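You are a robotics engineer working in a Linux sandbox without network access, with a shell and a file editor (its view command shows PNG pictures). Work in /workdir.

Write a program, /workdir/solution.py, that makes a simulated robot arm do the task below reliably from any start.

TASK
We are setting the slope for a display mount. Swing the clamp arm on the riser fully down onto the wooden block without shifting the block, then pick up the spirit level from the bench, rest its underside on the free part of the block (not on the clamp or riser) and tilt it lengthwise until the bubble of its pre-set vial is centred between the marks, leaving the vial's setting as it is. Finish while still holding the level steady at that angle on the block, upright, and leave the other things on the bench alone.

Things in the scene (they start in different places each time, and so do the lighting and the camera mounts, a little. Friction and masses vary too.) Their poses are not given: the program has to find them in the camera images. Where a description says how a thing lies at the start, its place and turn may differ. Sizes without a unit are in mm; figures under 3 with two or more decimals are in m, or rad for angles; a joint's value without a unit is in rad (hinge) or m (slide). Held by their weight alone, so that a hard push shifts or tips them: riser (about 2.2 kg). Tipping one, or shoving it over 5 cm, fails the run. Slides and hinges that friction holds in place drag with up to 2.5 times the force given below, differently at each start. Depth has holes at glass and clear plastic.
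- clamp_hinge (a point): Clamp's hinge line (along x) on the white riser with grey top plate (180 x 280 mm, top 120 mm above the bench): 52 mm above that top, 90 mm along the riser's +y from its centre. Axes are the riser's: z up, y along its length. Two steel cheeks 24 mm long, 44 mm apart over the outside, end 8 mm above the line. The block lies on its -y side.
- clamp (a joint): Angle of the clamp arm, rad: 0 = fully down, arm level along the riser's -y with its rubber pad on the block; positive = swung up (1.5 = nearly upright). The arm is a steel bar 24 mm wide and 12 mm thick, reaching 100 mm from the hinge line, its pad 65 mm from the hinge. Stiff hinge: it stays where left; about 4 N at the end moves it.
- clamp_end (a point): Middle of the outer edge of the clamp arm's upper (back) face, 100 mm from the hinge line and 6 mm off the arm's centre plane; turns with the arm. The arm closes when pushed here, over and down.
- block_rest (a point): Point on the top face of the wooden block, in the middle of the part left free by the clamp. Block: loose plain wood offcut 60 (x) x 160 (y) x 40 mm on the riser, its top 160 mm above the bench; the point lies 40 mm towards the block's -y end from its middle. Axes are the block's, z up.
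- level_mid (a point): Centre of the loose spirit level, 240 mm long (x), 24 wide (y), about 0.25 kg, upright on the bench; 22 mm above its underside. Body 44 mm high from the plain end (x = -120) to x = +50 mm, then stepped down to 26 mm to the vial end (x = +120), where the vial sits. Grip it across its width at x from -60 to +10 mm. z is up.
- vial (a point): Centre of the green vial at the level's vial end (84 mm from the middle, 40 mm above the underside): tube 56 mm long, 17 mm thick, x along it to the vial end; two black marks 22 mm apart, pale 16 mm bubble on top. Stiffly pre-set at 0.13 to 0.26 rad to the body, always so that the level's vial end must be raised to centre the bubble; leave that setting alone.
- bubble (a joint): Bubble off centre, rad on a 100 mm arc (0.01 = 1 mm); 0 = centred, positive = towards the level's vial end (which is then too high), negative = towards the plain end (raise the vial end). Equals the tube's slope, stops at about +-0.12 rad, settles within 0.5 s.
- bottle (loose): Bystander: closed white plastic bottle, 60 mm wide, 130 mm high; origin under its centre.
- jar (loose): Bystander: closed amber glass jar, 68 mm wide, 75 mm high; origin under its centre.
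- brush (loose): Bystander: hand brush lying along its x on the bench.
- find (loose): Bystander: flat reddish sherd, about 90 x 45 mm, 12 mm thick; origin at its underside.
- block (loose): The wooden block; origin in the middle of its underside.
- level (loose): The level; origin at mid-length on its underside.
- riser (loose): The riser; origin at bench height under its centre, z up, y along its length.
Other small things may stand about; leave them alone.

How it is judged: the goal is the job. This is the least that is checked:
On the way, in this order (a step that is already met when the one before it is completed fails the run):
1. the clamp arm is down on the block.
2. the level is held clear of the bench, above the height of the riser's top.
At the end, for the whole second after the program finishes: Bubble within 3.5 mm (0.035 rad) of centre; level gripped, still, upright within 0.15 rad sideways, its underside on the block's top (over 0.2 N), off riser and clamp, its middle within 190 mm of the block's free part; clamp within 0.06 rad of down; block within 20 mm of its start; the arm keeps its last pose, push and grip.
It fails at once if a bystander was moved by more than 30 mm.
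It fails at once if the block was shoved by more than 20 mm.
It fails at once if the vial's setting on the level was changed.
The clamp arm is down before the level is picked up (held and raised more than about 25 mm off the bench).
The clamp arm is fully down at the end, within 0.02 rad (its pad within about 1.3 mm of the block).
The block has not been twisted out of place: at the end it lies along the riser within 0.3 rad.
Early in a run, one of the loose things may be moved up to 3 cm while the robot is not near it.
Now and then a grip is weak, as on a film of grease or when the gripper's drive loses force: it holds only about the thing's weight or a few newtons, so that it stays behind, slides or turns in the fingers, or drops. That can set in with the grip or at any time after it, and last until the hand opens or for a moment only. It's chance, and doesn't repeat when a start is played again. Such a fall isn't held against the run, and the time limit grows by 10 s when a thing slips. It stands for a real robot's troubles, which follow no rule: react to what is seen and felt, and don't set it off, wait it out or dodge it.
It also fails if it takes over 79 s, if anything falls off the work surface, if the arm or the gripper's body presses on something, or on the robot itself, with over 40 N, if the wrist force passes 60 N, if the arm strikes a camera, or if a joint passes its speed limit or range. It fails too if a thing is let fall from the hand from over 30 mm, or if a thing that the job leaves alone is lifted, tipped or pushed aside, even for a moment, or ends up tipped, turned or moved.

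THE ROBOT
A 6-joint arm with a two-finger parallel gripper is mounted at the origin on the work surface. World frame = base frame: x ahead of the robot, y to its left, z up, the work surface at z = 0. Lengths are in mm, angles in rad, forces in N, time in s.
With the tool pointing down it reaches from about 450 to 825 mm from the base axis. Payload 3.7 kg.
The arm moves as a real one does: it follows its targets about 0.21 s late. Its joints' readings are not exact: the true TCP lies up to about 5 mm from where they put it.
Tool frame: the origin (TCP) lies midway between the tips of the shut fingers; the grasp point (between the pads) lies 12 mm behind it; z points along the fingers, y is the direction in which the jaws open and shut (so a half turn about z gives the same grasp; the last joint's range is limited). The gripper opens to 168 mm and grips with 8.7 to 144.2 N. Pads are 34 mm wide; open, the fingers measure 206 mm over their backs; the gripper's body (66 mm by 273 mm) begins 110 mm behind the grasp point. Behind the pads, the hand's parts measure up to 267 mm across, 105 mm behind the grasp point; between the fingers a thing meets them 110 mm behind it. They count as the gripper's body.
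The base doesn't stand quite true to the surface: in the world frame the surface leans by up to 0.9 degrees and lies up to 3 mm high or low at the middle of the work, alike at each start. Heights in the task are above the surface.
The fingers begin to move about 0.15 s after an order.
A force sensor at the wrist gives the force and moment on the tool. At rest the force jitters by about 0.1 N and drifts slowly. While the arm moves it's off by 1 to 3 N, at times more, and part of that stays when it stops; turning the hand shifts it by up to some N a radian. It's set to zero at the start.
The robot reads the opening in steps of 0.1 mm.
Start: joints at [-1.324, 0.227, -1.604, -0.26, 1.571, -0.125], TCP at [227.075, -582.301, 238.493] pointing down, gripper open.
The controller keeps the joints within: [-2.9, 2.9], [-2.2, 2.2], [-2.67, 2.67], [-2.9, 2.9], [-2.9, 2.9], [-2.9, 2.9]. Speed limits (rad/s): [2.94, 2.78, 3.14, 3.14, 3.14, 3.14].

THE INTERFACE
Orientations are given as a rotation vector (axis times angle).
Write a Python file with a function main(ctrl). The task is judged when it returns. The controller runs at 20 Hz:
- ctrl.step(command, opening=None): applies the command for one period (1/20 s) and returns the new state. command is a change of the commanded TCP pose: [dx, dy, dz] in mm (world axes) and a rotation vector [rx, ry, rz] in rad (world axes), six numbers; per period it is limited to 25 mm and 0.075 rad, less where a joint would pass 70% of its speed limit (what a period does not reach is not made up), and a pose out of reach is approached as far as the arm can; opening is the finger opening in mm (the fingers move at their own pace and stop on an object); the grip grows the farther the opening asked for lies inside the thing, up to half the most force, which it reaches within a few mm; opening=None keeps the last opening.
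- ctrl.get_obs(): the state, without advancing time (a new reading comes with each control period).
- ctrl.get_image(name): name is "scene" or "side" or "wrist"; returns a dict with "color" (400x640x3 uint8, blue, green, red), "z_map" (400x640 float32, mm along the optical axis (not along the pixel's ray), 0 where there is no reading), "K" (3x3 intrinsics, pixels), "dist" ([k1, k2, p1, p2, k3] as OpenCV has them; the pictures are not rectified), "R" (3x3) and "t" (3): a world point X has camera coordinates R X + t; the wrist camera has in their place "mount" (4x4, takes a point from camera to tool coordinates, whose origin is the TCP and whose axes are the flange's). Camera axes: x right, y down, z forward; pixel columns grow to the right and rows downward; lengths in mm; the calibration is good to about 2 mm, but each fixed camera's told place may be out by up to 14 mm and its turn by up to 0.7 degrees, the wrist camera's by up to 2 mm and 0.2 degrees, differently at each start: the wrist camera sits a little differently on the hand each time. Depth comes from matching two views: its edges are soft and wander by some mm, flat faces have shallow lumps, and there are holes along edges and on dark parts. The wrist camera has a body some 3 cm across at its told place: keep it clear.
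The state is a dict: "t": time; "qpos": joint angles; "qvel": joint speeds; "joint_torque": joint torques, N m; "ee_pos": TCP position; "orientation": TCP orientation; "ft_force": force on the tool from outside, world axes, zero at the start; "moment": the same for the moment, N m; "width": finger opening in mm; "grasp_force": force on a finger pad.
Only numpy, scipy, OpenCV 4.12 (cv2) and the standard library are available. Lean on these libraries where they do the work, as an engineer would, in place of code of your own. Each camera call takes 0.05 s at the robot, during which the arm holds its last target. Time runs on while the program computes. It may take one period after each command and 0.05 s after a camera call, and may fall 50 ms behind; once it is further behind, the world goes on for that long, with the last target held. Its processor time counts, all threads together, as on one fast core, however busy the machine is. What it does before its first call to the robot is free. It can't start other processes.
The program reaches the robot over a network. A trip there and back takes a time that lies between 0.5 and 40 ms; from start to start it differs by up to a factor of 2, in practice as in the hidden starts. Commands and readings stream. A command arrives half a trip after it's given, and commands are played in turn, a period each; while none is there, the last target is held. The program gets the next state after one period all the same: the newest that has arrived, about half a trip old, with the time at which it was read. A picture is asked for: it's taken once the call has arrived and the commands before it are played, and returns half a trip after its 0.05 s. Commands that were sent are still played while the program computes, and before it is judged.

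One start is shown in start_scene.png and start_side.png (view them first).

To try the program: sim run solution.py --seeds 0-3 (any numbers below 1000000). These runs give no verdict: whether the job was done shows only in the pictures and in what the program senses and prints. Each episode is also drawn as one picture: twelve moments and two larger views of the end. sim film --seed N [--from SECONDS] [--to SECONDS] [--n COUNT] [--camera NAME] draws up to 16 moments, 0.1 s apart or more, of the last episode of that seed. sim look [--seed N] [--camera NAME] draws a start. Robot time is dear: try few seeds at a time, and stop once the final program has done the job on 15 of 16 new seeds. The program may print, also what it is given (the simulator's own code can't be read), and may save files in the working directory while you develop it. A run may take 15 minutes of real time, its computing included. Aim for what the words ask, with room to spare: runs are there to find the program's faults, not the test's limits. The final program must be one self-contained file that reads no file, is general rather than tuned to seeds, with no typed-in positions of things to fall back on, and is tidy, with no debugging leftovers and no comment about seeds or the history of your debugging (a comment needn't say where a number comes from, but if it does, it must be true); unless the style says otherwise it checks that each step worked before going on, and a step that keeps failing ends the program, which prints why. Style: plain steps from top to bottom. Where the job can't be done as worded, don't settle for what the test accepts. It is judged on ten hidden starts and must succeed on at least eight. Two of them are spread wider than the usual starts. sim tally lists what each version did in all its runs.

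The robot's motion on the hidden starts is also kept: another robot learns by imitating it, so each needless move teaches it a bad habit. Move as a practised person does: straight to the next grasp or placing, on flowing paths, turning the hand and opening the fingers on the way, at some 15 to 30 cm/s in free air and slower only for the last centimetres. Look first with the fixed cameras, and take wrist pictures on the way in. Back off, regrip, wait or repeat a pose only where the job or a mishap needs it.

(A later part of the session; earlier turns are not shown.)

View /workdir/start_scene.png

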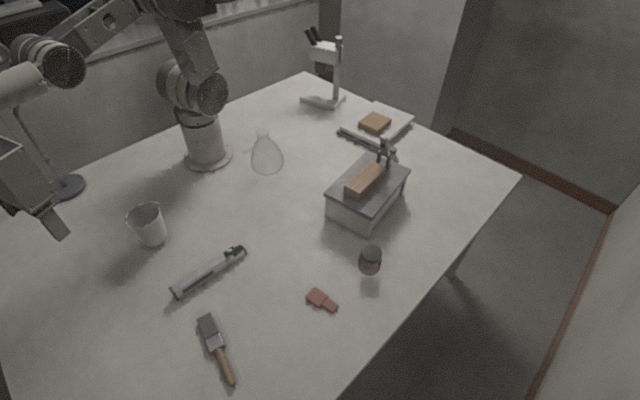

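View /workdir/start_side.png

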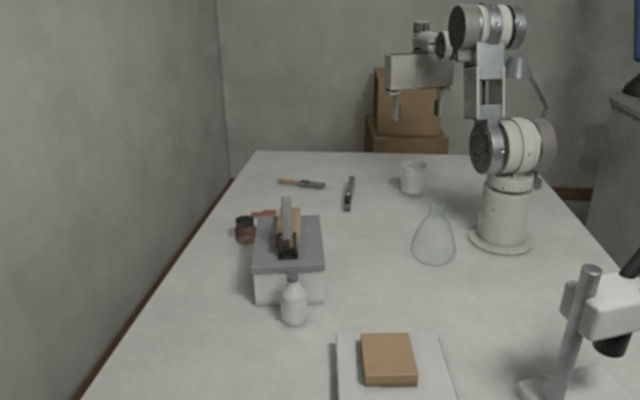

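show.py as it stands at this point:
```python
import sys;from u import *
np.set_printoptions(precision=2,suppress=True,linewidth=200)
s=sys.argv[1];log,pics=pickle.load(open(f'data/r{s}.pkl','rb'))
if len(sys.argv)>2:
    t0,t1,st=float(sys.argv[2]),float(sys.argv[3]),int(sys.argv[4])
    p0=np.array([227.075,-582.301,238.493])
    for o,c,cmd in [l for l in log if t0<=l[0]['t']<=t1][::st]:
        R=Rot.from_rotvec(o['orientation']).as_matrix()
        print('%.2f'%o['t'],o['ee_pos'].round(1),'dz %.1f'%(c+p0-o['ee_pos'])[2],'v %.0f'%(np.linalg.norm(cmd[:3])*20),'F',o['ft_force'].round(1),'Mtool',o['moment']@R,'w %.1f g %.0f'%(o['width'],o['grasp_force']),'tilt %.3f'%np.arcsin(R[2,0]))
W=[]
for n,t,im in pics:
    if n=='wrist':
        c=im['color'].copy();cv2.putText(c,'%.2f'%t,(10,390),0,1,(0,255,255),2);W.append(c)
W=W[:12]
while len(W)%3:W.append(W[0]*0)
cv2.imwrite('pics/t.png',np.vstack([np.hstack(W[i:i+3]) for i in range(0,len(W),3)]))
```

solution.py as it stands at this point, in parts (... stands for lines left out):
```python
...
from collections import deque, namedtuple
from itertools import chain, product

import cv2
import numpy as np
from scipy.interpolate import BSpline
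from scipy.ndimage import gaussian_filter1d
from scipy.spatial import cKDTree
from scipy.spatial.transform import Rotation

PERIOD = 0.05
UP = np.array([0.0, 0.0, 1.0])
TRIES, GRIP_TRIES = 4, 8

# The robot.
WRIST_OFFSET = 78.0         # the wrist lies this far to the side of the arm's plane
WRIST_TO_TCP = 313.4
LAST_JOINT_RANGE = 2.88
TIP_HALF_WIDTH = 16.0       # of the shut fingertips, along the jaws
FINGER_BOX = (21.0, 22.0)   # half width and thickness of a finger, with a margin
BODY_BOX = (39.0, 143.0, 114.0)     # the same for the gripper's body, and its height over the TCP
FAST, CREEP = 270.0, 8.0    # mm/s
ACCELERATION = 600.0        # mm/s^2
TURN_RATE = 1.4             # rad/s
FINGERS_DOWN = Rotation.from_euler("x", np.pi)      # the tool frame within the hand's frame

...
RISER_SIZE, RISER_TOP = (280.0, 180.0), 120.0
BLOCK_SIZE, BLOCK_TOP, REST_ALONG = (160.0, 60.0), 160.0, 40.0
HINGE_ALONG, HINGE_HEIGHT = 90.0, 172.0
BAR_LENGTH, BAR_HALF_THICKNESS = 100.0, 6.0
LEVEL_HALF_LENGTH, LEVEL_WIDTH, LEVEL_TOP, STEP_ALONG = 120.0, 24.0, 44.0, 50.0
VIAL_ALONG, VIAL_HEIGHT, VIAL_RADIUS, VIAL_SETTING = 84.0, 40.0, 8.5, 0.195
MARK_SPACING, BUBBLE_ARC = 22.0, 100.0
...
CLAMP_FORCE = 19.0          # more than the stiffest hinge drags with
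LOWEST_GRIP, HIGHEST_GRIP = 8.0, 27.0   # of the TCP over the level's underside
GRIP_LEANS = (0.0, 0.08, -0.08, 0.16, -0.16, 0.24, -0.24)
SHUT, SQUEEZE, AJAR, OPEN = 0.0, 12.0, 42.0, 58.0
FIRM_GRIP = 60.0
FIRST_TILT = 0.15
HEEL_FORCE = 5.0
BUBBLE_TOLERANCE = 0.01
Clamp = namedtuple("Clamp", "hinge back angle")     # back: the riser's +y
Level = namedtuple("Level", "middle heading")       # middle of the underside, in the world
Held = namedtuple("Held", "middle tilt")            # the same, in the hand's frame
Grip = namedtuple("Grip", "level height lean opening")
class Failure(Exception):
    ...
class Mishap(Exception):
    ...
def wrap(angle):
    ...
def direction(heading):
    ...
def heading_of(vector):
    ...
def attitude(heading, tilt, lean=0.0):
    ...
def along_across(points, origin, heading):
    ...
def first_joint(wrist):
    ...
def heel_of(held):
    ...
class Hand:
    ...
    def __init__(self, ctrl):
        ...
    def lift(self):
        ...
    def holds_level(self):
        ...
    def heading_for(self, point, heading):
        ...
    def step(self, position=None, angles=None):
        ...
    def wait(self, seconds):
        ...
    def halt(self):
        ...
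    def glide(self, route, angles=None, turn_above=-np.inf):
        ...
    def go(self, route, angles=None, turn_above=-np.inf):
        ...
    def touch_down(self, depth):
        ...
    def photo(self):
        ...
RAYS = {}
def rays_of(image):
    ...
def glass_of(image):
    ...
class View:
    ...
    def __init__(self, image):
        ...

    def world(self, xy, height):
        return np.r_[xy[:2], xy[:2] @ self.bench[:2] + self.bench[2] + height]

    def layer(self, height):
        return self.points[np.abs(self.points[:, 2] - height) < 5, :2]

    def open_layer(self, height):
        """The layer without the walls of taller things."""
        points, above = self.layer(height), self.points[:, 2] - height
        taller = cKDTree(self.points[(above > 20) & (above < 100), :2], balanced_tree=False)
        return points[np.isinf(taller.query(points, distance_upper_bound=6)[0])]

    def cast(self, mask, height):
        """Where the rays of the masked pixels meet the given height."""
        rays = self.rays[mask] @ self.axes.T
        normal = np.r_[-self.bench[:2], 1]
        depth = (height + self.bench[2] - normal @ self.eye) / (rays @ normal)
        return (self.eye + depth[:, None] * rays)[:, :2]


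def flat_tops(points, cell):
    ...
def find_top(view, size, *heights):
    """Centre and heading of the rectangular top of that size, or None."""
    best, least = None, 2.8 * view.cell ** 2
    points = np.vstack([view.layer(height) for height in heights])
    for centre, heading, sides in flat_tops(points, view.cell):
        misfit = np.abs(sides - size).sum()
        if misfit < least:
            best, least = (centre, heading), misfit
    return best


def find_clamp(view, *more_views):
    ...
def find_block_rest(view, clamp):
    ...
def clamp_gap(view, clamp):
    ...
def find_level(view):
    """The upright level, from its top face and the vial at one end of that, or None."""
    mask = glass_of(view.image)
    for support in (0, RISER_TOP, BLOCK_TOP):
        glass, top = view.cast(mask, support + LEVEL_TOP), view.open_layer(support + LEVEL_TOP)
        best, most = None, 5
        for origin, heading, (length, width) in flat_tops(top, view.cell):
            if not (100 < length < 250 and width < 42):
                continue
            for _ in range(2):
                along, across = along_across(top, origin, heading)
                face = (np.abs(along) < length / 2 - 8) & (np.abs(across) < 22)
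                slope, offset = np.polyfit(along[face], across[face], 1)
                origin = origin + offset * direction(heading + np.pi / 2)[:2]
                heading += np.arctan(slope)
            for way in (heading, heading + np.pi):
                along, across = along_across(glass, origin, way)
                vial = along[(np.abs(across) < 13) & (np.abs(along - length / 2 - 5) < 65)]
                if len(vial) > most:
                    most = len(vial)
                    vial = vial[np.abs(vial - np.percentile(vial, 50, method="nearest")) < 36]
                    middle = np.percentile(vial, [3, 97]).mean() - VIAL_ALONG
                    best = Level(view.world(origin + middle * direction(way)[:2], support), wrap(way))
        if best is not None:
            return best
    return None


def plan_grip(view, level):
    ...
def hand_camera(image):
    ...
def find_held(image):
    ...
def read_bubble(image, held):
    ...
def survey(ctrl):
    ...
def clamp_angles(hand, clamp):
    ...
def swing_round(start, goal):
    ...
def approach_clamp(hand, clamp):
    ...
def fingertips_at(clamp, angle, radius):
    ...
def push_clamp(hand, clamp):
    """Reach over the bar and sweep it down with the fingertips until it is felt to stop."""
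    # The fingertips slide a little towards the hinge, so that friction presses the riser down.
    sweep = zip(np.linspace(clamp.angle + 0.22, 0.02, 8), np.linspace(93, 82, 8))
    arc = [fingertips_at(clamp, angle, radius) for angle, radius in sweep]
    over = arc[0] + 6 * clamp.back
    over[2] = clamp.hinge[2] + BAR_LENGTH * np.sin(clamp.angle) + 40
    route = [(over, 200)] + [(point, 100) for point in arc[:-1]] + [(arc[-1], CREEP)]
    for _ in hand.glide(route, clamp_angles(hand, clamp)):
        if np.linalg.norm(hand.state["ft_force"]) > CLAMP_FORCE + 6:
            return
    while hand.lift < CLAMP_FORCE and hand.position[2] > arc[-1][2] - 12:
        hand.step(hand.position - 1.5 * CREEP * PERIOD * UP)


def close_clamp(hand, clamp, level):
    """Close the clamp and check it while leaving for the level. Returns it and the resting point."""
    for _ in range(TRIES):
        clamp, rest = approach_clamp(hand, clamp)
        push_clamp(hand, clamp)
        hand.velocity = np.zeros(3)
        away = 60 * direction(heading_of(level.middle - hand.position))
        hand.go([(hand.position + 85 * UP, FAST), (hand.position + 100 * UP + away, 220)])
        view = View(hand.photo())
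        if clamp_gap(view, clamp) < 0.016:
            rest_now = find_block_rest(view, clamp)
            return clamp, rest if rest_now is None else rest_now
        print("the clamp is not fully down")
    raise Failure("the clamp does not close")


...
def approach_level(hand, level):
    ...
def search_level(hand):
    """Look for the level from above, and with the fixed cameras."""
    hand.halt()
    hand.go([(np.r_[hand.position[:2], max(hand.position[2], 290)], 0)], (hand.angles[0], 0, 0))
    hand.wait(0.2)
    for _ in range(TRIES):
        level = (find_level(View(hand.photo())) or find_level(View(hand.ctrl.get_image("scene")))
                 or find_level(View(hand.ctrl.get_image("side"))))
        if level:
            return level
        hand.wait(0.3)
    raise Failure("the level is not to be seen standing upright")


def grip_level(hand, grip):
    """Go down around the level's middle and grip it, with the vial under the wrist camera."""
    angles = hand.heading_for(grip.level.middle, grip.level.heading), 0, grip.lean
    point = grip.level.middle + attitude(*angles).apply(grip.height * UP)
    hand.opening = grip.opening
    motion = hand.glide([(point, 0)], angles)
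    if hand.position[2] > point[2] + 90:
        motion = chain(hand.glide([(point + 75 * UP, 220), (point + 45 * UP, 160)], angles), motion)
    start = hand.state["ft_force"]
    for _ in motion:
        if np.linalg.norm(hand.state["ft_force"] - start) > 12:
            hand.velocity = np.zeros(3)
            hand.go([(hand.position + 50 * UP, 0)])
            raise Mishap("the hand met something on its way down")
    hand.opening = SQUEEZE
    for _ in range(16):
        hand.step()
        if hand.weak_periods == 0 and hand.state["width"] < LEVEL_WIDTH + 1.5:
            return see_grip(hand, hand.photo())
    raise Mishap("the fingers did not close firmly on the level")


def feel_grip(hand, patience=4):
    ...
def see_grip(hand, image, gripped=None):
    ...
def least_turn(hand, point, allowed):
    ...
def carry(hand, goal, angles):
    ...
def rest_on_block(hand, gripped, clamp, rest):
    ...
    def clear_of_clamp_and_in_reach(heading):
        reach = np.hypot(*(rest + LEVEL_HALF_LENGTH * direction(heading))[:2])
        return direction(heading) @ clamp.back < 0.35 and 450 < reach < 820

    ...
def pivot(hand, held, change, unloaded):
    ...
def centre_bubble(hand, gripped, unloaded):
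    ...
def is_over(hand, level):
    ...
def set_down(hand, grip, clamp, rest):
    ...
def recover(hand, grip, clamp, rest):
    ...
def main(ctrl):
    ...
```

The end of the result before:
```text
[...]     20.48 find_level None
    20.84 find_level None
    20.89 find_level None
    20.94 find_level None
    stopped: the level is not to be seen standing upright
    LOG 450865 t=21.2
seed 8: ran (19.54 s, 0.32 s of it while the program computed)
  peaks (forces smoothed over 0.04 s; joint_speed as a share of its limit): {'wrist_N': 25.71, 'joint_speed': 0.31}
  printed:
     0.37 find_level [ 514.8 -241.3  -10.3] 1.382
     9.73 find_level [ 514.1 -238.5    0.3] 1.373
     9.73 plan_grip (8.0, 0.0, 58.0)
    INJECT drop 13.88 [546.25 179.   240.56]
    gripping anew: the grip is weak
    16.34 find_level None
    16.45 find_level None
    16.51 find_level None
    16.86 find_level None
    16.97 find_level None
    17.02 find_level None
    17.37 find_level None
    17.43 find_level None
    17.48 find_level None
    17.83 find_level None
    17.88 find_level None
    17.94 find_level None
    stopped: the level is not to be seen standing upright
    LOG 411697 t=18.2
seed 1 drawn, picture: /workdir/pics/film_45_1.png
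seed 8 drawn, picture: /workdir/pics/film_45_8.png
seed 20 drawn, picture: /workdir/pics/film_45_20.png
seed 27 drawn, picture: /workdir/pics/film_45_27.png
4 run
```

```bash
cd /workdir; python3 - <<'E'
import pickle,cv2,numpy as np
rows=[]
for s in (20,1,8):
  log,pics=pickle.load(open(f'data/r{s}.pkl','rb'))
  rows.append(np.hstack([p[2]['color'] for p in pics[-3:]]))
cv2.imwrite('pics/t.png',np.vstack(rows))
E
python3 show.py 27 12.9 14.2 1 >/dev/null 2>&1; python3 - <<'E'
import pickle,cv2,numpy as np
rows=[]
for s in (20,1,8):
  log,pics=pickle.load(open(f'/workdir/data/r{s}.pkl','rb'))
  rows.append(np.hstack([p[2]['color'] for p in pics[-3:]]))
cv2.imwrite('/workdir/pics/t.png',np.vstack(rows))
log,pics=pickle.load(open(f'/workdir/data/r27.pkl','rb'))
print([(round(o['t'],2),round(o['grasp_force'])) for o,_,_ in log if 12.9<o['t']<13.8])
E
grep -A22 '^seed 27' log.txt | grep held
```

View /workdir/pics/t.png

```text
[(12.92, 72), (12.97, 72), (13.02, 72), (13.07, 36), (13.12, 30), (13.17, 29), (13.22, 29), (13.27, 72), (13.37, 72), (13.42, 72), (13.47, 72), (13.52, 72), (13.57, 72), (13.62, 72), (13.67, 72), (13.78, 72)]
    11.12 find_held [ -1.1  -1.  -10.7] -0.002
    11.62 find_held [ -1.2  -1.1 -10.7] -0.001
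    13.32 find_held [ -0.8  -1.  -40.6] 0.104
    13.72 find_held [ -0.7  -1.1 -40.6] 0.099
    18.48 find_held [ -2.2  -1.  -15. ] -0.003
    18.98 find_held [ -2.3  -1.  -15.1] -0.001
    20.54 find_held [ -2.3  -1.  -15. ] -0.003
```

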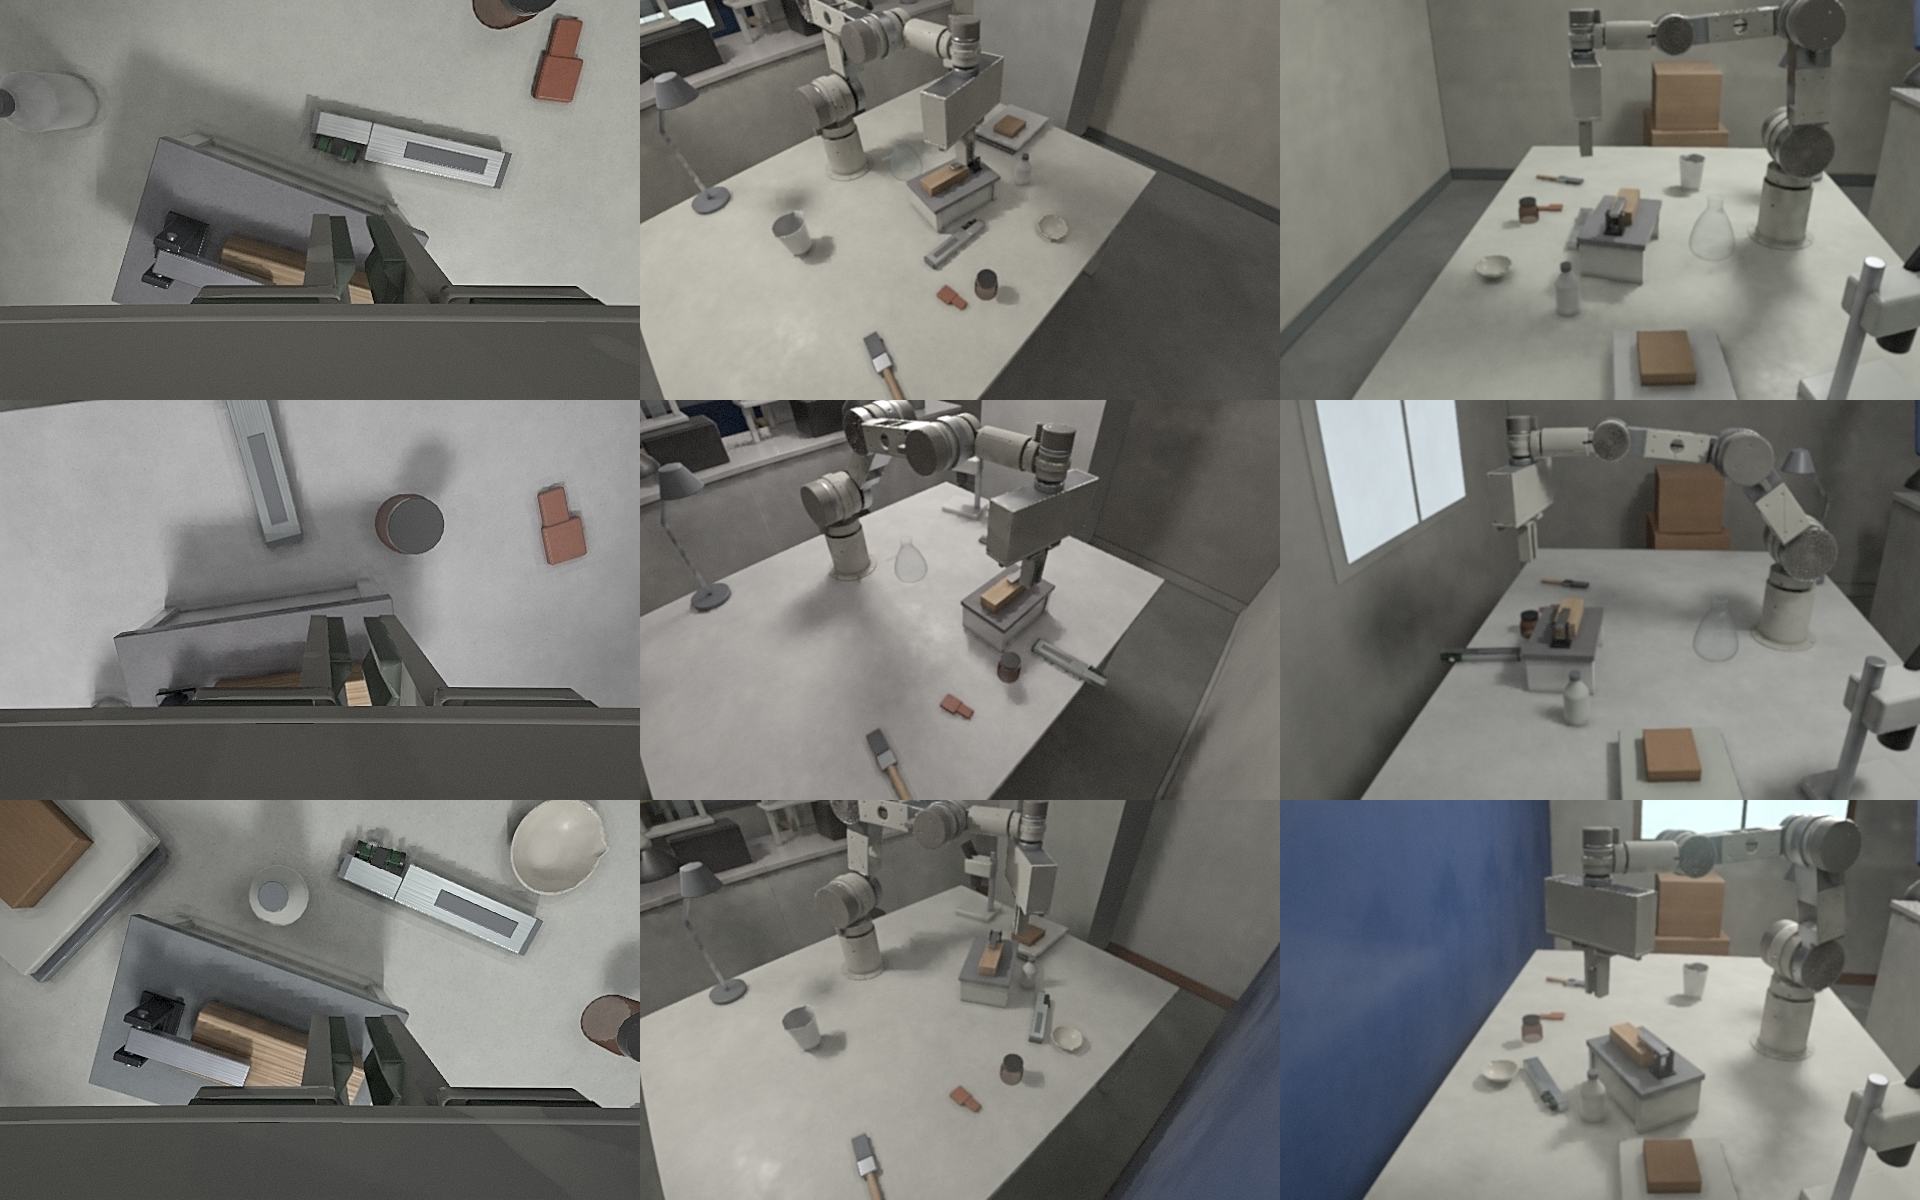

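```bash
cd /workdir; python3 - <<'E'
s=open('solution.py').read()
def rep(a,b,n=1):
    global s
    assert s.count(a)>=1,a
    s=s.replace(a,b)
def between(a,b,new):
    global s
    i=s.index(a);j=s.index(b,i);s=s[:i]+new+s[j:]
rep("from scipy.spatial import cKDTree\n","")
between("    def open_layer","    def cast(self","")
rep("view.open_layer(","view.layer(")
rep('''        if level:
            return level
        hand.wait(0.3)''','''        if level and np.hypot(*level.middle[:2]) > REACH[1] + 30:
            raise Failure("the level lies out of reach")
        if level:
            return level
        hand.wait(0.3)''')
rep("450 < reach < 820","REACH[0] < reach < REACH[1]")
rep("LAST_JOINT_RANGE = 2.88\n","LAST_JOINT_RANGE = 2.88\nREACH = (450.0, 820.0)\n")
rep("            hand.velocity = np.zeros(3)\n            hand.go","            hand.step()\n            hand.go")
rep("        hand.velocity = np.zeros(3)\n        away","        away")
rep('''        if np.linalg.norm(hand.state["ft_force"]) > CLAMP_FORCE + 6:
            return
''','''        if np.linalg.norm(hand.state["ft_force"]) > CLAMP_FORCE + 6:
            hand.step(hand.state["ee_pos"].copy())      # blocked: give up the rest of the sweep
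            hand.step()
            return
''')
open('solution.py','w').write(s)
E
cat solution.py; python3 -m pyflakes solution.py 2>/dev/null; awk 'length>110' solution.py
```

```text
"""Close the clamp, pick up the spirit level, rest it on the block and centre its bubble.

The level is rested on the lower edge of its plain end (its heel) and pivoted about it.
Lengths are in mm, angles in rad, forces in N. The steps are listed in main, at the end.
"""
from collections import deque, namedtuple
from itertools import chain, product

import cv2
import numpy as np
from scipy.interpolate import BSpline
from scipy.ndimage import gaussian_filter1d
from scipy.spatial.transform import Rotation

PERIOD = 0.05
UP = np.array([0.0, 0.0, 1.0])
TRIES, GRIP_TRIES = 4, 8

# The robot.
WRIST_OFFSET = 78.0         # the wrist lies this far to the side of the arm's plane
WRIST_TO_TCP = 313.4
LAST_JOINT_RANGE = 2.88
REACH = (450.0, 820.0)
TIP_HALF_WIDTH = 16.0       # of the shut fingertips, along the jaws
FINGER_BOX = (21.0, 22.0)   # half width and thickness of a finger, with a margin
BODY_BOX = (39.0, 143.0, 114.0)     # the same for the gripper's body, and its height over the TCP
FAST, CREEP = 270.0, 8.0    # mm/s
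ACCELERATION = 600.0        # mm/s^2
TURN_RATE = 1.4             # rad/s
FINGERS_DOWN = Rotation.from_euler("x", np.pi)      # the tool frame within the hand's frame

# The things.
RISER_SIZE, RISER_TOP = (280.0, 180.0), 120.0
BLOCK_SIZE, BLOCK_TOP, REST_ALONG = (160.0, 60.0), 160.0, 40.0
HINGE_ALONG, HINGE_HEIGHT = 90.0, 172.0
BAR_LENGTH, BAR_HALF_THICKNESS = 100.0, 6.0
LEVEL_HALF_LENGTH, LEVEL_WIDTH, LEVEL_TOP, STEP_ALONG = 120.0, 24.0, 44.0, 50.0
VIAL_ALONG, VIAL_HEIGHT, VIAL_RADIUS, VIAL_SETTING = 84.0, 40.0, 8.5, 0.195
MARK_SPACING, BUBBLE_ARC = 22.0, 100.0

# The way the job is done.
CLAMP_FORCE = 19.0          # more than the stiffest hinge drags with
LOWEST_GRIP, HIGHEST_GRIP = 8.0, 27.0   # of the TCP over the level's underside
GRIP_LEANS = (0.0, 0.08, -0.08, 0.16, -0.16, 0.24, -0.24)
SHUT, SQUEEZE, AJAR, OPEN = 0.0, 12.0, 42.0, 58.0
FIRM_GRIP = 60.0
FIRST_TILT = 0.15
HEEL_FORCE = 5.0
BUBBLE_TOLERANCE = 0.01

Clamp = namedtuple("Clamp", "hinge back angle")     # back: the riser's +y
Level = namedtuple("Level", "middle heading")       # middle of the underside, in the world
Held = namedtuple("Held", "middle tilt")            # the same, in the hand's frame
Grip = namedtuple("Grip", "level height lean opening")


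class Failure(Exception):
    """A step keeps failing; the program ends."""


class Mishap(Exception):
    """The level is not held as it should be and has to be gripped anew."""


# ---------------------------------------------------------------- geometry

def wrap(angle):
    return (angle + np.pi) % (2 * np.pi) - np.pi


def direction(heading):
    return np.array([np.cos(heading), np.sin(heading), 0.0])


def heading_of(vector):
    return np.arctan2(vector[1], vector[0])


def attitude(heading, tilt, lean=0.0):
    """The hand's frame: x along the heading, raised by the tilt; z back along the fingers."""
    return Rotation.from_euler("ZYX", [heading, -tilt, lean])


def along_across(points, origin, heading):
    axis, offsets = direction(heading), points[:, :2] - origin[:2]
    return offsets @ axis[:2], offsets @ [-axis[1], axis[0]]


def first_joint(wrist):
    """The base joint's angle; the last joint's is this less the hand's heading."""
    return heading_of(wrist) - np.arcsin(WRIST_OFFSET / np.hypot(*wrist[:2]))


def heel_of(held):
    return held.middle - attitude(0, held.tilt).apply([LEVEL_HALF_LENGTH, 0, 0])


# ---------------------------------------------------------------- moving

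class Hand:
    """Keeps the commanded pose (position; heading, tilt and lean) and moves it along smooth paths."""

    def __init__(self, ctrl):
        self.ctrl = ctrl
        self.state = ctrl.get_obs()
        self.position = self.state["ee_pos"].copy()
        self.angles = np.array([self.state["qpos"][0] - self.state["qpos"][5], 0, 0])
        self.velocity, self.rates = np.zeros(3), np.zeros(3)
        self.opening = None
        self.recent_lift = deque(maxlen=13)
        self.weak_periods = 0

    @property
    def lift(self):
        """The upward force on the tool."""
        return self.state["ft_force"][2]

    @property
    def holds_level(self):
        return self.opening == SQUEEZE and self.state["width"] > LEVEL_WIDTH - 4

    def heading_for(self, point, heading):
        """The heading nearest to the wanted one that the last joint allows over the point."""
        base = first_joint(point)
        turn, present = wrap(heading - base), self.angles[0] - base
        if abs(turn) > 3.0 and abs(present) > 2.5:
            turn = np.pi * np.sign(present)
        return base + np.clip(turn, -LAST_JOINT_RANGE, LAST_JOINT_RANGE)

    def step(self, position=None, angles=None):
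        position = self.position if position is None else position
        angles = np.array(self.angles if angles is None else angles, float)
        base = first_joint(position + attitude(*angles).apply(WRIST_TO_TCP * UP))
        angles[0] = np.clip(angles[0], base - LAST_JOINT_RANGE, base + LAST_JOINT_RANGE)
        shift = position - self.position
        turn = (attitude(*angles) * attitude(*self.angles).inv()).as_rotvec()
        self.velocity, self.rates = shift / PERIOD, (angles - self.angles) / PERIOD
        self.position, self.angles = position, angles
        self.state = self.ctrl.step(np.r_[shift, turn], self.opening)
        self.recent_lift.append(self.lift)
        self.weak_periods = self.weak_periods + 1 if self.state["grasp_force"] < FIRM_GRIP else 0

    def wait(self, seconds):
        for _ in range(round(seconds / PERIOD)):
            self.step()

    def halt(self):
        """Brake, and let the arm catch up."""
        for _ in range(3):
            self.step(self.position + 0.5 * PERIOD * self.velocity,
                      self.angles + 0.5 * PERIOD * self.rates)
        self.wait(0.2)

    def glide(self, route, angles=None, turn_above=-np.inf):
        """Follow a route of (point, speed) with rounded corners, yielding after each period.

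        The path carries on from the present velocity and reaches the last point at that
        point's speed. The hand turns to the angles on the way, once it is above turn_above.
        """
        speed, end_speed = np.linalg.norm(self.velocity), route[-1][1]
        knots = [np.r_[self.position, max(speed, route[0][1], 100)]]
        if speed > 20:
            lead = min(0.15, 0.4 * np.linalg.norm(route[0][0] - self.position) / speed)
            knots.append(np.r_[self.position + lead * self.velocity, knots[0][3]])
        knots = np.array(knots + [np.r_[point, limit] for point, limit in route])
        knots[-1, 3] = max(end_speed, 0.5 * knots[-2, 3])
        degree = min(2, len(knots) - 1)
        spans = np.r_[[0] * degree, np.linspace(0, 1, len(knots) - degree + 1), [1] * degree]
        samples = BSpline(spans, knots, degree)(np.linspace(0, 1, 200))
        path, limits = samples[:, :3], samples[:, 3]

        # Go as fast as the limits, the bends and the acceleration allow, unless the turn takes longer.
        chords = np.diff(path, axis=0)
        lengths = np.linalg.norm(chords, axis=1) + 1e-9
        bends = np.linalg.norm(np.diff(chords / lengths[:, None], axis=0), axis=1) / lengths[1:]
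        limits[1:-1] = np.minimum(limits[1:-1], np.sqrt(ACCELERATION / (bends + 1e-9)) + 5)
        gain = 2 * ACCELERATION * np.r_[0, np.cumsum(lengths)]
        angles = self.angles if angles is None else np.asarray(angles, float)
        turn_time = np.linalg.norm(angles - self.angles) / (0.8 * TURN_RATE)
        first = np.argmax(path[:-20, 2] > turn_above)
        for cruise in FAST * 0.95 ** np.arange(70):
            limits[first:] = np.minimum(limits[first:], cruise)
            squares = np.maximum(limits ** 2, speed ** 2 - gain)
            squares[0], squares[-1] = speed ** 2, min(squares[-1], end_speed ** 2)
            squares = np.minimum.accumulate(squares - gain) + gain
            squares = np.minimum.accumulate((squares + gain)[::-1])[::-1] - gain
            speeds = np.sqrt(np.maximum(squares, 1e-6))
            times = np.r_[0, np.cumsum(2 * lengths / (speeds[1:] + speeds[:-1]))]
            if times[-1] - times[first] >= turn_time:
                break
        count = int(np.ceil(max(times[-1], times[first] + turn_time) / PERIOD))
        times *= count * PERIOD / times[-1]
        ticks = PERIOD * np.arange(1, count + 1)
        phase = (ticks - PERIOD / 2 - times[first]) / (times[-1] - times[first])
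        turned = np.cumsum(np.clip(np.minimum(phase, 1 - phase), 1e-9, 0.2))    # ramps up, holds, ramps down
        start = self.angles
        for tick, share in zip(ticks, turned / turned[-1]):
            self.step(np.array([np.interp(tick, times, axis) for axis in path.T]),
                      start + share * (angles - start))
            yield

    def go(self, route, angles=None, turn_above=-np.inf):
        for _ in self.glide(route, angles, turn_above):
            pass

    def touch_down(self, depth):
        """Creep down until something bears. Returns the lift felt before that, or None."""
        for _ in range(round(depth / (CREEP * PERIOD))):
            unloaded = np.median(self.recent_lift)
            self.step(self.position - CREEP * PERIOD * UP)
            if self.lift > unloaded + 2.5:
                self.step(self.position + 0.16 * CREEP * UP)    # take back what the lag would add
                return unloaded
        return None

    def photo(self):
        """A wrist picture, with the tool's pose at the start of the camera's 0.05 s."""
        before = self.state
        image = self.ctrl.get_image("wrist")
        after = self.state = self.ctrl.get_obs()
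        share = 1 - PERIOD / max(after["t"] - before["t"], PERIOD)
        tools = Rotation.from_rotvec([before["orientation"], after["orientation"]])
        image["position"] = (1 - share) * before["ee_pos"] + share * after["ee_pos"]
        image["tool"] = tools.mean([1 - share, share])
        return image


# ---------------------------------------------------------------- seeing the bench

RAYS = {}


def rays_of(image):
    """Each pixel's undistorted ray, scaled to unit depth."""
    key = image["K"].tobytes() + image["dist"].tobytes()
    if key not in RAYS:
        rows, columns = image["z_map"].shape
        pixels = np.dstack(np.meshgrid(np.arange(columns), np.arange(rows))).astype(np.float32)
        flat = cv2.undistortPoints(pixels.reshape(-1, 1, 2), image["K"], image["dist"])
        RAYS[key] = np.dstack([flat.reshape(rows, columns, 2), np.ones((rows, columns), np.float32)])
    return RAYS[key]


def glass_of(image):
    """Mask of the glass in a picture: patches without depth, less specks and thin lines."""
    holes = (image["z_map"] == 0).astype(np.uint8)
    return (holes > 0) & (cv2.blur(255 * holes, (3, 3)) > 100)


class View:
    """A depth picture as points (x, y, height above the bench)."""

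    def __init__(self, image):
        self.image, self.rays = image, rays_of(image)
        if "mount" in image:
            self.axes = image["tool"].as_matrix() @ image["mount"][:3, :3]
            self.eye = image["position"] + image["tool"].apply(image["mount"][:3, 3])
            stride, self.cell = 2, 2.5
        else:
            self.axes, self.eye = image["R"].T, -image["R"].T @ image["t"]
            stride, self.cell = 1, 4.0
        depth = image["z_map"][::stride, ::stride]
        hand = ((depth > 0) & (depth < 240)).astype(np.uint8)       # left out with its soft edges
        seen = (depth > 0) & (cv2.dilate(hand, np.ones((7, 7), np.uint8)) == 0)
        points = (self.rays[::stride, ::stride][seen] * depth[seen, None]) @ self.axes.T + self.eye
        reach = np.hypot(points[:, 0], points[:, 1])
        points = points[(reach > 200) & (reach < 1000) & (points[:, 0] > 50) & (points[:, 2] > -50)]

        low = points[points[:, 2] < 40][::9]
        if len(low) < 100:
            raise Failure("the bench is not in view")
        terms = np.c_[low[:, :2], np.ones(len(low))]
        self.bench = np.array([0, 0, np.median(low[:, 2])])
        for tolerance in (12, 5, 2.5):
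            near = np.abs(low[:, 2] - terms @ self.bench) < tolerance
            self.bench = np.linalg.lstsq(terms[near], low[near, 2], rcond=None)[0]
        points[:, 2] -= points[:, :2] @ self.bench[:2] + self.bench[2]
        self.points = points

    def world(self, xy, height):
        return np.r_[xy[:2], xy[:2] @ self.bench[:2] + self.bench[2] + height]

    def layer(self, height):
        return self.points[np.abs(self.points[:, 2] - height) < 5, :2]

    def cast(self, mask, height):
        """Where the rays of the masked pixels meet the given height."""
        rays = self.rays[mask] @ self.axes.T
        normal = np.r_[-self.bench[:2], 1]
        depth = (height + self.bench[2] - normal @ self.eye) / (rays @ normal)
        return (self.eye + depth[:, None] * rays)[:, :2]


def flat_tops(points, cell):
    """Centre, heading and (length, width) of each patch that the points (x, y) fill."""
    if len(points) < 50:
        return
    corner = points.min(0) - 10 * cell
    cells = ((points - corner) / cell).astype(int)
    grid = np.zeros(cells.max(0)[::-1] + 10, np.uint8)
    grid[cells[:, 1], cells[:, 0]] = 1
    # Fill the gaps between points, drop walls and stray points, then bridge shadows.
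    for operation, size in ((cv2.MORPH_CLOSE, 8), (cv2.MORPH_OPEN, 11), (cv2.MORPH_CLOSE, 21)):
        grid = cv2.morphologyEx(grid, operation, np.ones((int(size / cell) | 1,) * 2, np.uint8))
    for outline in cv2.findContours(grid, cv2.RETR_EXTERNAL, cv2.CHAIN_APPROX_SIMPLE)[0]:
        centre, sides, degrees = cv2.minAreaRect(outline)
        heading = np.radians(degrees) + (np.pi / 2 if sides[0] < sides[1] else 0)
        yield corner + cell * (np.array(centre) + 0.5), heading, cell * np.sort(sides)[::-1]


def find_top(view, size, *heights):
    """Centre and heading of the rectangular top of that size, or None."""
    best, least = None, 2.8 * view.cell ** 2
    points = np.vstack([view.layer(height) for height in heights])
    for centre, heading, sides in flat_tops(points, view.cell):
        misfit = np.abs(sides - size).sum()
        if misfit < least:
            best, least = (centre, heading), misfit
    return best


def find_clamp(view, *more_views):
    """The clamp, from the riser's top plate and the bar above it, or None."""
    plate = find_top(view, RISER_SIZE, RISER_TOP, BLOCK_TOP)
    if plate is None:
        return None
    centre, heading = plate
    points = np.vstack([each.points for each in (view, *more_views)])
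    points = points[(points[:, 2] > HINGE_HEIGHT) & (points[:, 2] < HINGE_HEIGHT + BAR_LENGTH + 8)]
    along, across = along_across(points, centre, heading)
    bar = (np.abs(across) < 25) & (np.abs(along) < 130)
    if bar.sum() < 20:
        return None
    if np.median(along[bar]) < 0:
        heading, along = heading + np.pi, -along
    ahead, above = HINGE_ALONG - along, points[:, 2] - HINGE_HEIGHT
< truncated lines 337-461 >
...Stats(pale)
    if count < 2:
        return None
    label = 1 + np.argmax(stats[1:, cv2.CC_STAT_AREA])
    if not 11 < pitch * stats[label, cv2.CC_STAT_HEIGHT] < 21:
        return None
    bubble = labels == label

    # The marks are a pair of lines that are darker than the tube and have depth too.
    clear = cv2.dilate(bubble.astype(np.uint8), np.ones((5, 3), np.uint8)) == 0
    darkness = 1 - green / (cv2.medianBlur(green, 15) + 1.0)
    lines = (clear * (darkness + 0.3 * solid)).sum(1) / (clear.sum(1) + 4)
    lines = gaussian_filter1d(lines, 0.5 / pitch)
    centres = np.arange(-5, 5.1, pitch)
    pairs = sum(np.interp(centres + side * MARK_SPACING / 2, rows, lines) for side in (-1, 1))
    if pairs.max() - np.median(pairs) < 0.08:
        return None
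    return (along[bubble].mean() - centres[np.argmax(pairs)]) / BUBBLE_ARC


# ---------------------------------------------------------------- the clamp

def survey(ctrl):
    """Find the clamp and the level roughly, with the fixed cameras."""
    rays_of(ctrl.get_image("wrist"))        # worked out now, not while the arm moves
    for _ in range(TRIES):
        scene, side = View(ctrl.get_image("scene")), View(ctrl.get_image("side"))
        clamp = find_clamp(scene, side) or find_clamp(side, scene)
        level = find_level(scene) or find_level(side)
        if clamp and level:
            return clamp, level
    raise Failure("the fixed cameras do not show the " + ("level" if clamp else "riser and its clamp"))


def clamp_angles(hand, clamp):
    """The jaws lie along the bar; the wrist camera is on the side away from the robot."""
    heading = heading_of(clamp.back) + np.pi / 2
    if direction(heading) @ clamp.hinge < 0:
        heading += np.pi
    return hand.heading_for(clamp.hinge, heading), 0, 0


def swing_round(start, goal):
    """A point midway that keeps the path as far from the robot's base as its ends are."""
    middle = (start + goal) / 2
    radius = min(np.hypot(*start[:2]), np.hypot(*goal[:2]), 560)
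    middle[:2] *= max(1, radius / np.hypot(*middle[:2]))
    middle[2] = max(start[2], goal[2])
    return middle


def approach_clamp(hand, clamp):
    """Shut the fingers, come in over the block and measure the clamp and block on the way."""
    hand.opening = SHUT
    angles = clamp_angles(hand, clamp)
    over_block = clamp.hinge - 120 * clamp.back + 140 * UP - 20 * direction(angles[0])
    route = [(over_block, 0)]
    if np.linalg.norm(over_block - hand.position) > 250:
        lead_in = over_block - 70 * clamp.back
        route = [(swing_round(hand.position, lead_in), FAST), (lead_in, FAST), (over_block, 200)]
    for attempt in range(TRIES):
        hand.go(route, angles)
        view = View(hand.photo())
        seen = find_clamp(view)
        rest = find_block_rest(view, seen) if seen else None
        if rest is not None:
            return seen, rest
        route = [(over_block + (attempt + 1) * (30 * UP + 15 * clamp.back), 0)]
    raise Failure("the wrist camera does not show the riser, clamp and block")


def fingertips_at(clamp, angle, radius):
    """The TCP when the fingertips' leading edge is on the bar's back at that angle and radius."""
    outward = np.sin(angle) * UP - np.cos(angle) * clamp.back
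    normal = np.cos(angle) * UP + np.sin(angle) * clamp.back
    return clamp.hinge + radius * outward + BAR_HALF_THICKNESS * normal + TIP_HALF_WIDTH * clamp.back


def push_clamp(hand, clamp):
    """Reach over the bar and sweep it down with the fingertips until it is felt to stop."""
    # The fingertips slide a little towards the hinge, so that friction presses the riser down.
    sweep = zip(np.linspace(clamp.angle + 0.22, 0.02, 8), np.linspace(93, 82, 8))
    arc = [fingertips_at(clamp, angle, radius) for angle, radius in sweep]
    over = arc[0] + 6 * clamp.back
    over[2] = clamp.hinge[2] + BAR_LENGTH * np.sin(clamp.angle) + 40
    route = [(over, 200)] + [(point, 100) for point in arc[:-1]] + [(arc[-1], CREEP)]
    for _ in hand.glide(route, clamp_angles(hand, clamp)):
        if np.linalg.norm(hand.state["ft_force"]) > CLAMP_FORCE + 6:
            hand.step(hand.state["ee_pos"].copy())      # blocked: give up the rest of the sweep
            hand.step()
            return
    while hand.lift < CLAMP_FORCE and hand.position[2] > arc[-1][2] - 12:
        hand.step(hand.position - 1.5 * CREEP * PERIOD * UP)


def close_clamp(hand, clamp, level):
    """Close the clamp and check it while leaving for the level. Returns it and the resting point."""
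    for _ in range(TRIES):
        clamp, rest = approach_clamp(hand, clamp)
        push_clamp(hand, clamp)
        away = 60 * direction(heading_of(level.middle - hand.position))
        hand.go([(hand.position + 85 * UP, FAST), (hand.position + 100 * UP + away, 220)])
        view = View(hand.photo())
        if clamp_gap(view, clamp) < 0.016:
            rest_now = find_block_rest(view, clamp)
            return clamp, rest if rest_now is None else rest_now
        print("the clamp is not fully down")
    raise Failure("the clamp does not close")


# ---------------------------------------------------------------- the level

def approach_level(hand, level):
    """Open and turn the hand on the way to the level, measure it on the way down, plan the grip."""
    hand.opening = OPEN
    height = 175
    for _ in range(TRIES + 1):
        above = level.middle + height * UP
        route = [(above, 150 if hand.position[2] > above[2] else 0)]
        if np.hypot(*(above - hand.position)[:2]) > 60:
            lead_in = np.r_[above[:2], max(above[2] + 50, min(hand.position[2], 270))]
            route = [(swing_round(hand.position, lead_in), FAST), (lead_in, FAST), (above, 180)]
        hand.go(route, (hand.heading_for(level.middle, level.heading), 0, 0), turn_above=70)
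        view = View(hand.photo())
        seen = find_level(view)
        if seen is None:
            level, height = search_level(hand), 175
        elif (np.linalg.norm(seen.middle - level.middle) < 50
              and abs(wrap(seen.heading - level.heading)) < 0.3):
            return plan_grip(view, seen)
        else:
            level, height = seen, 150
    raise Failure("the wrist camera does not find the level where it should be")


def search_level(hand):
    """Look for the level from above, and with the fixed cameras."""
    hand.halt()
    hand.go([(np.r_[hand.position[:2], max(hand.position[2], 290)], 0)], (hand.angles[0], 0, 0))
    hand.wait(0.2)
    for _ in range(TRIES):
        level = (find_level(View(hand.photo())) or find_level(View(hand.ctrl.get_image("scene")))
                 or find_level(View(hand.ctrl.get_image("side"))))
        if level and np.hypot(*level.middle[:2]) > REACH[1] + 30:
            raise Failure("the level lies out of reach")
        if level:
            return level
        hand.wait(0.3)
    raise Failure("the level is not to be seen standing upright")


def grip_level(hand, grip):
    """Go down around the level's middle and grip it, with the vial under the wrist camera."""
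    angles = hand.heading_for(grip.level.middle, grip.level.heading), 0, grip.lean
    point = grip.level.middle + attitude(*angles).apply(grip.height * UP)
    hand.opening = grip.opening
    motion = hand.glide([(point, 0)], angles)
    if hand.position[2] > point[2] + 90:
        motion = chain(hand.glide([(point + 75 * UP, 220), (point + 45 * UP, 160)], angles), motion)
    start = hand.state["ft_force"]
    for _ in motion:
        if np.linalg.norm(hand.state["ft_force"] - start) > 12:
            hand.step()
            hand.go([(hand.position + 50 * UP, 0)])
            raise Mishap("the hand met something on its way down")
    hand.opening = SQUEEZE
    for _ in range(16):
        hand.step()
        if hand.weak_periods == 0 and hand.state["width"] < LEVEL_WIDTH + 1.5:
            return see_grip(hand, hand.photo())
    raise Mishap("the fingers did not close firmly on the level")


def feel_grip(hand, patience=4):
    """Check that the level is between the fingers and their force has not stayed low."""
    if not hand.holds_level:
        raise Mishap("the level has left the fingers")
    if hand.weak_periods > patience:
        raise Mishap("the grip is weak")


def see_grip(hand, image, gripped=None):
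    """The level's pose in the hand, if it has not moved much since it was gripped."""
    feel_grip(hand)
    held = find_held(image)
    if held is None:
        raise Mishap("the level does not lie in the fingers as it should")
    if gripped and (np.linalg.norm(held.middle - gripped.middle) > 8 or abs(held.tilt - gripped.tilt) > 0.06):
        raise Mishap("the level has slipped in the fingers")
    return held


def least_turn(hand, point, allowed):
    """Of the allowed headings over the point, the one nearest to the hand's."""
    headings = [heading for heading in first_joint(point) + np.linspace(-2.6, 2.6, 105) if allowed(heading)]
    if not headings:
        raise Failure("the block is out of reach")
    return min(headings, key=lambda heading: abs(heading - hand.angles[0]))


def carry(hand, goal, angles):
    """Glide up, across and down to just over the goal, turning once the level is clear."""
    start = hand.position
    top = goal[2] + 45
    route = [(goal + 45 * UP, 200), (goal + 5 * UP, CREEP)]
    if start[2] < top:
        corner = start + 0.25 * (goal - start)
        corner[2] = top + 10
        route = [(start + 0.5 * (top - start[2]) * UP, FAST), (corner, FAST)] + route
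    return hand.glide(route, angles, turn_above=min(max(start[2] + 20, 160), top - 15))


def rest_on_block(hand, gripped, clamp, rest):
    """Carry the level over and lower its heel onto the block. Returns the lift felt before contact."""
    def clear_of_clamp_and_in_reach(heading):
        reach = np.hypot(*(rest + LEVEL_HALF_LENGTH * direction(heading))[:2])
        return direction(heading) @ clamp.back < 0.35 and REACH[0] < reach < REACH[1]

    angles = least_turn(hand, rest, clear_of_clamp_and_in_reach), FIRST_TILT - gripped.tilt, 0
    lifted_height, look_due = hand.position[2] + 15, True
    for _ in carry(hand, rest - attitude(*angles).apply(heel_of(gripped)), angles):
        # Look at the grip just after lifting off, and again whenever its force has dipped.
        lifted = hand.state["ee_pos"][2] > lifted_height
        feel_grip(hand, patience=4 if lifted else 0)
        if hand.weak_periods:
            look_due = True
        elif look_due and lifted:
            see_grip(hand, hand.photo(), gripped)
            look_due = False
    see_grip(hand, hand.photo(), gripped)
    unloaded = hand.touch_down(14)
    if unloaded is None:
        raise Mishap("the level does not bear on the block")
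    return unloaded


def pivot(hand, held, change, unloaded):
    """Tilt the level about its heel, keeping the heel pressed down, and let the bubble settle."""
    heel, (heading, tilt, _) = heel_of(held), hand.angles
    anchor = hand.position + attitude(heading, tilt).apply(heel)
    duration = 0.2 + abs(change) / 0.15
    for time in np.arange(PERIOD, duration + 0.65, PERIOD):
        share = min(time / duration, 1)
        angles = heading, tilt + change * share ** 2 * (3 - 2 * share), 0
        anchor = anchor + 0.012 * (hand.lift - unloaded - HEEL_FORCE) * UP
        hand.step(anchor - attitude(*angles).apply(heel), angles)
        feel_grip(hand)


def centre_bubble(hand, gripped, unloaded):
    """Tilt by what the bubble shows until it is centred with the heel bearing on the block."""
    for attempt in range(2 * TRIES):
        image = hand.photo()
        held = see_grip(hand, image, gripped)
        offset = read_bubble(image, held)
        bearing = 0.6 * HEEL_FORCE < hand.lift - unloaded < 2 * HEEL_FORCE
        steady = attempt > 0 and bearing and hand.weak_periods == 0
        if steady and offset is not None and abs(offset) < BUBBLE_TOLERANCE:
            return offset
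        pivot(hand, held, 0 if offset is None else -offset, unloaded)
    raise Failure("the bubble does not come to rest between the marks")


# ---------------------------------------------------------------- after a mishap

def is_over(hand, level):
    return np.hypot(*(hand.position - level.middle)[:2]) < 40


def set_down(hand, grip, clamp, rest):
    """Lay a badly held level flat: where it stood if the hand is still there, or else across the block."""
    image = hand.photo()
    held = find_held(image) or Held(-grip.height * UP, 0)
    if is_over(hand, grip.level):
        angles = hand.heading_for(grip.level.middle, grip.level.heading), -held.tilt, grip.lean
        goal = grip.level.middle - attitude(*angles).apply(held.middle)
        gap = image["position"][2] - goal[2]
        if gap < 4 and abs(held.tilt) < 0.03:
            return
        motion = hand.glide([(goal + 0.4 * gap * UP, 160), (goal + min(5, 0.3 * gap) * UP, CREEP)], angles)
    else:
        across = least_turn(hand, rest, lambda heading: abs(direction(heading) @ clamp.back) < 0.1)
        angles = across, -held.tilt, 0
        motion = carry(hand, rest - attitude(*angles).apply(held.middle), angles)
    start = hand.lift
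    for _ in motion:
        if not hand.holds_level or hand.lift > max(start, 0) + 12:
            return
    hand.touch_down(12)


def recover(hand, grip, clamp, rest):
    """Let go of the level safely, find it again and plan a new grip."""
    hand.halt()
    if hand.holds_level:
        set_down(hand, grip, clamp, rest)
    if hand.holds_level:
        hand.opening = AJAR
        hand.wait(0.45)
        image = hand.photo()
        held = find_held(image)
        if held is not None and abs(held.tilt + hand.angles[1]) < 0.06 and abs(hand.angles[2]) < 0.01:
            middle = image["position"] + attitude(*hand.angles).apply(held.middle)
            return Grip(Level(middle, hand.angles[0]), grip.height, 0, AJAR)
    return approach_level(hand, grip.level if is_over(hand, grip.level) else search_level(hand))


# ---------------------------------------------------------------- the job

def main(ctrl):
    hand = Hand(ctrl)
    try:
        clamp, level = survey(ctrl)
        clamp, rest = close_clamp(hand, clamp, level)
        grip = approach_level(hand, level)
        for _ in range(GRIP_TRIES):
            try:
                gripped = grip_level(hand, grip)
                unloaded = rest_on_block(hand, gripped, clamp, rest)
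                offset = centre_bubble(hand, gripped, unloaded)
                print(f"done: bubble {BUBBLE_ARC * offset:+.1f} mm off centre, "
                      f"tilt {hand.angles[1] + gripped.tilt:.3f} rad, "
                      f"{hand.lift - unloaded:.1f} N on the block")
                return
            except Mishap as mishap:
                print(f"gripping anew: {mishap}")
                grip = recover(hand, grip, clamp, rest)
        raise Failure("the level cannot be held firmly")
    except Failure as failure:
        print(f"stopped: {failure}")
```

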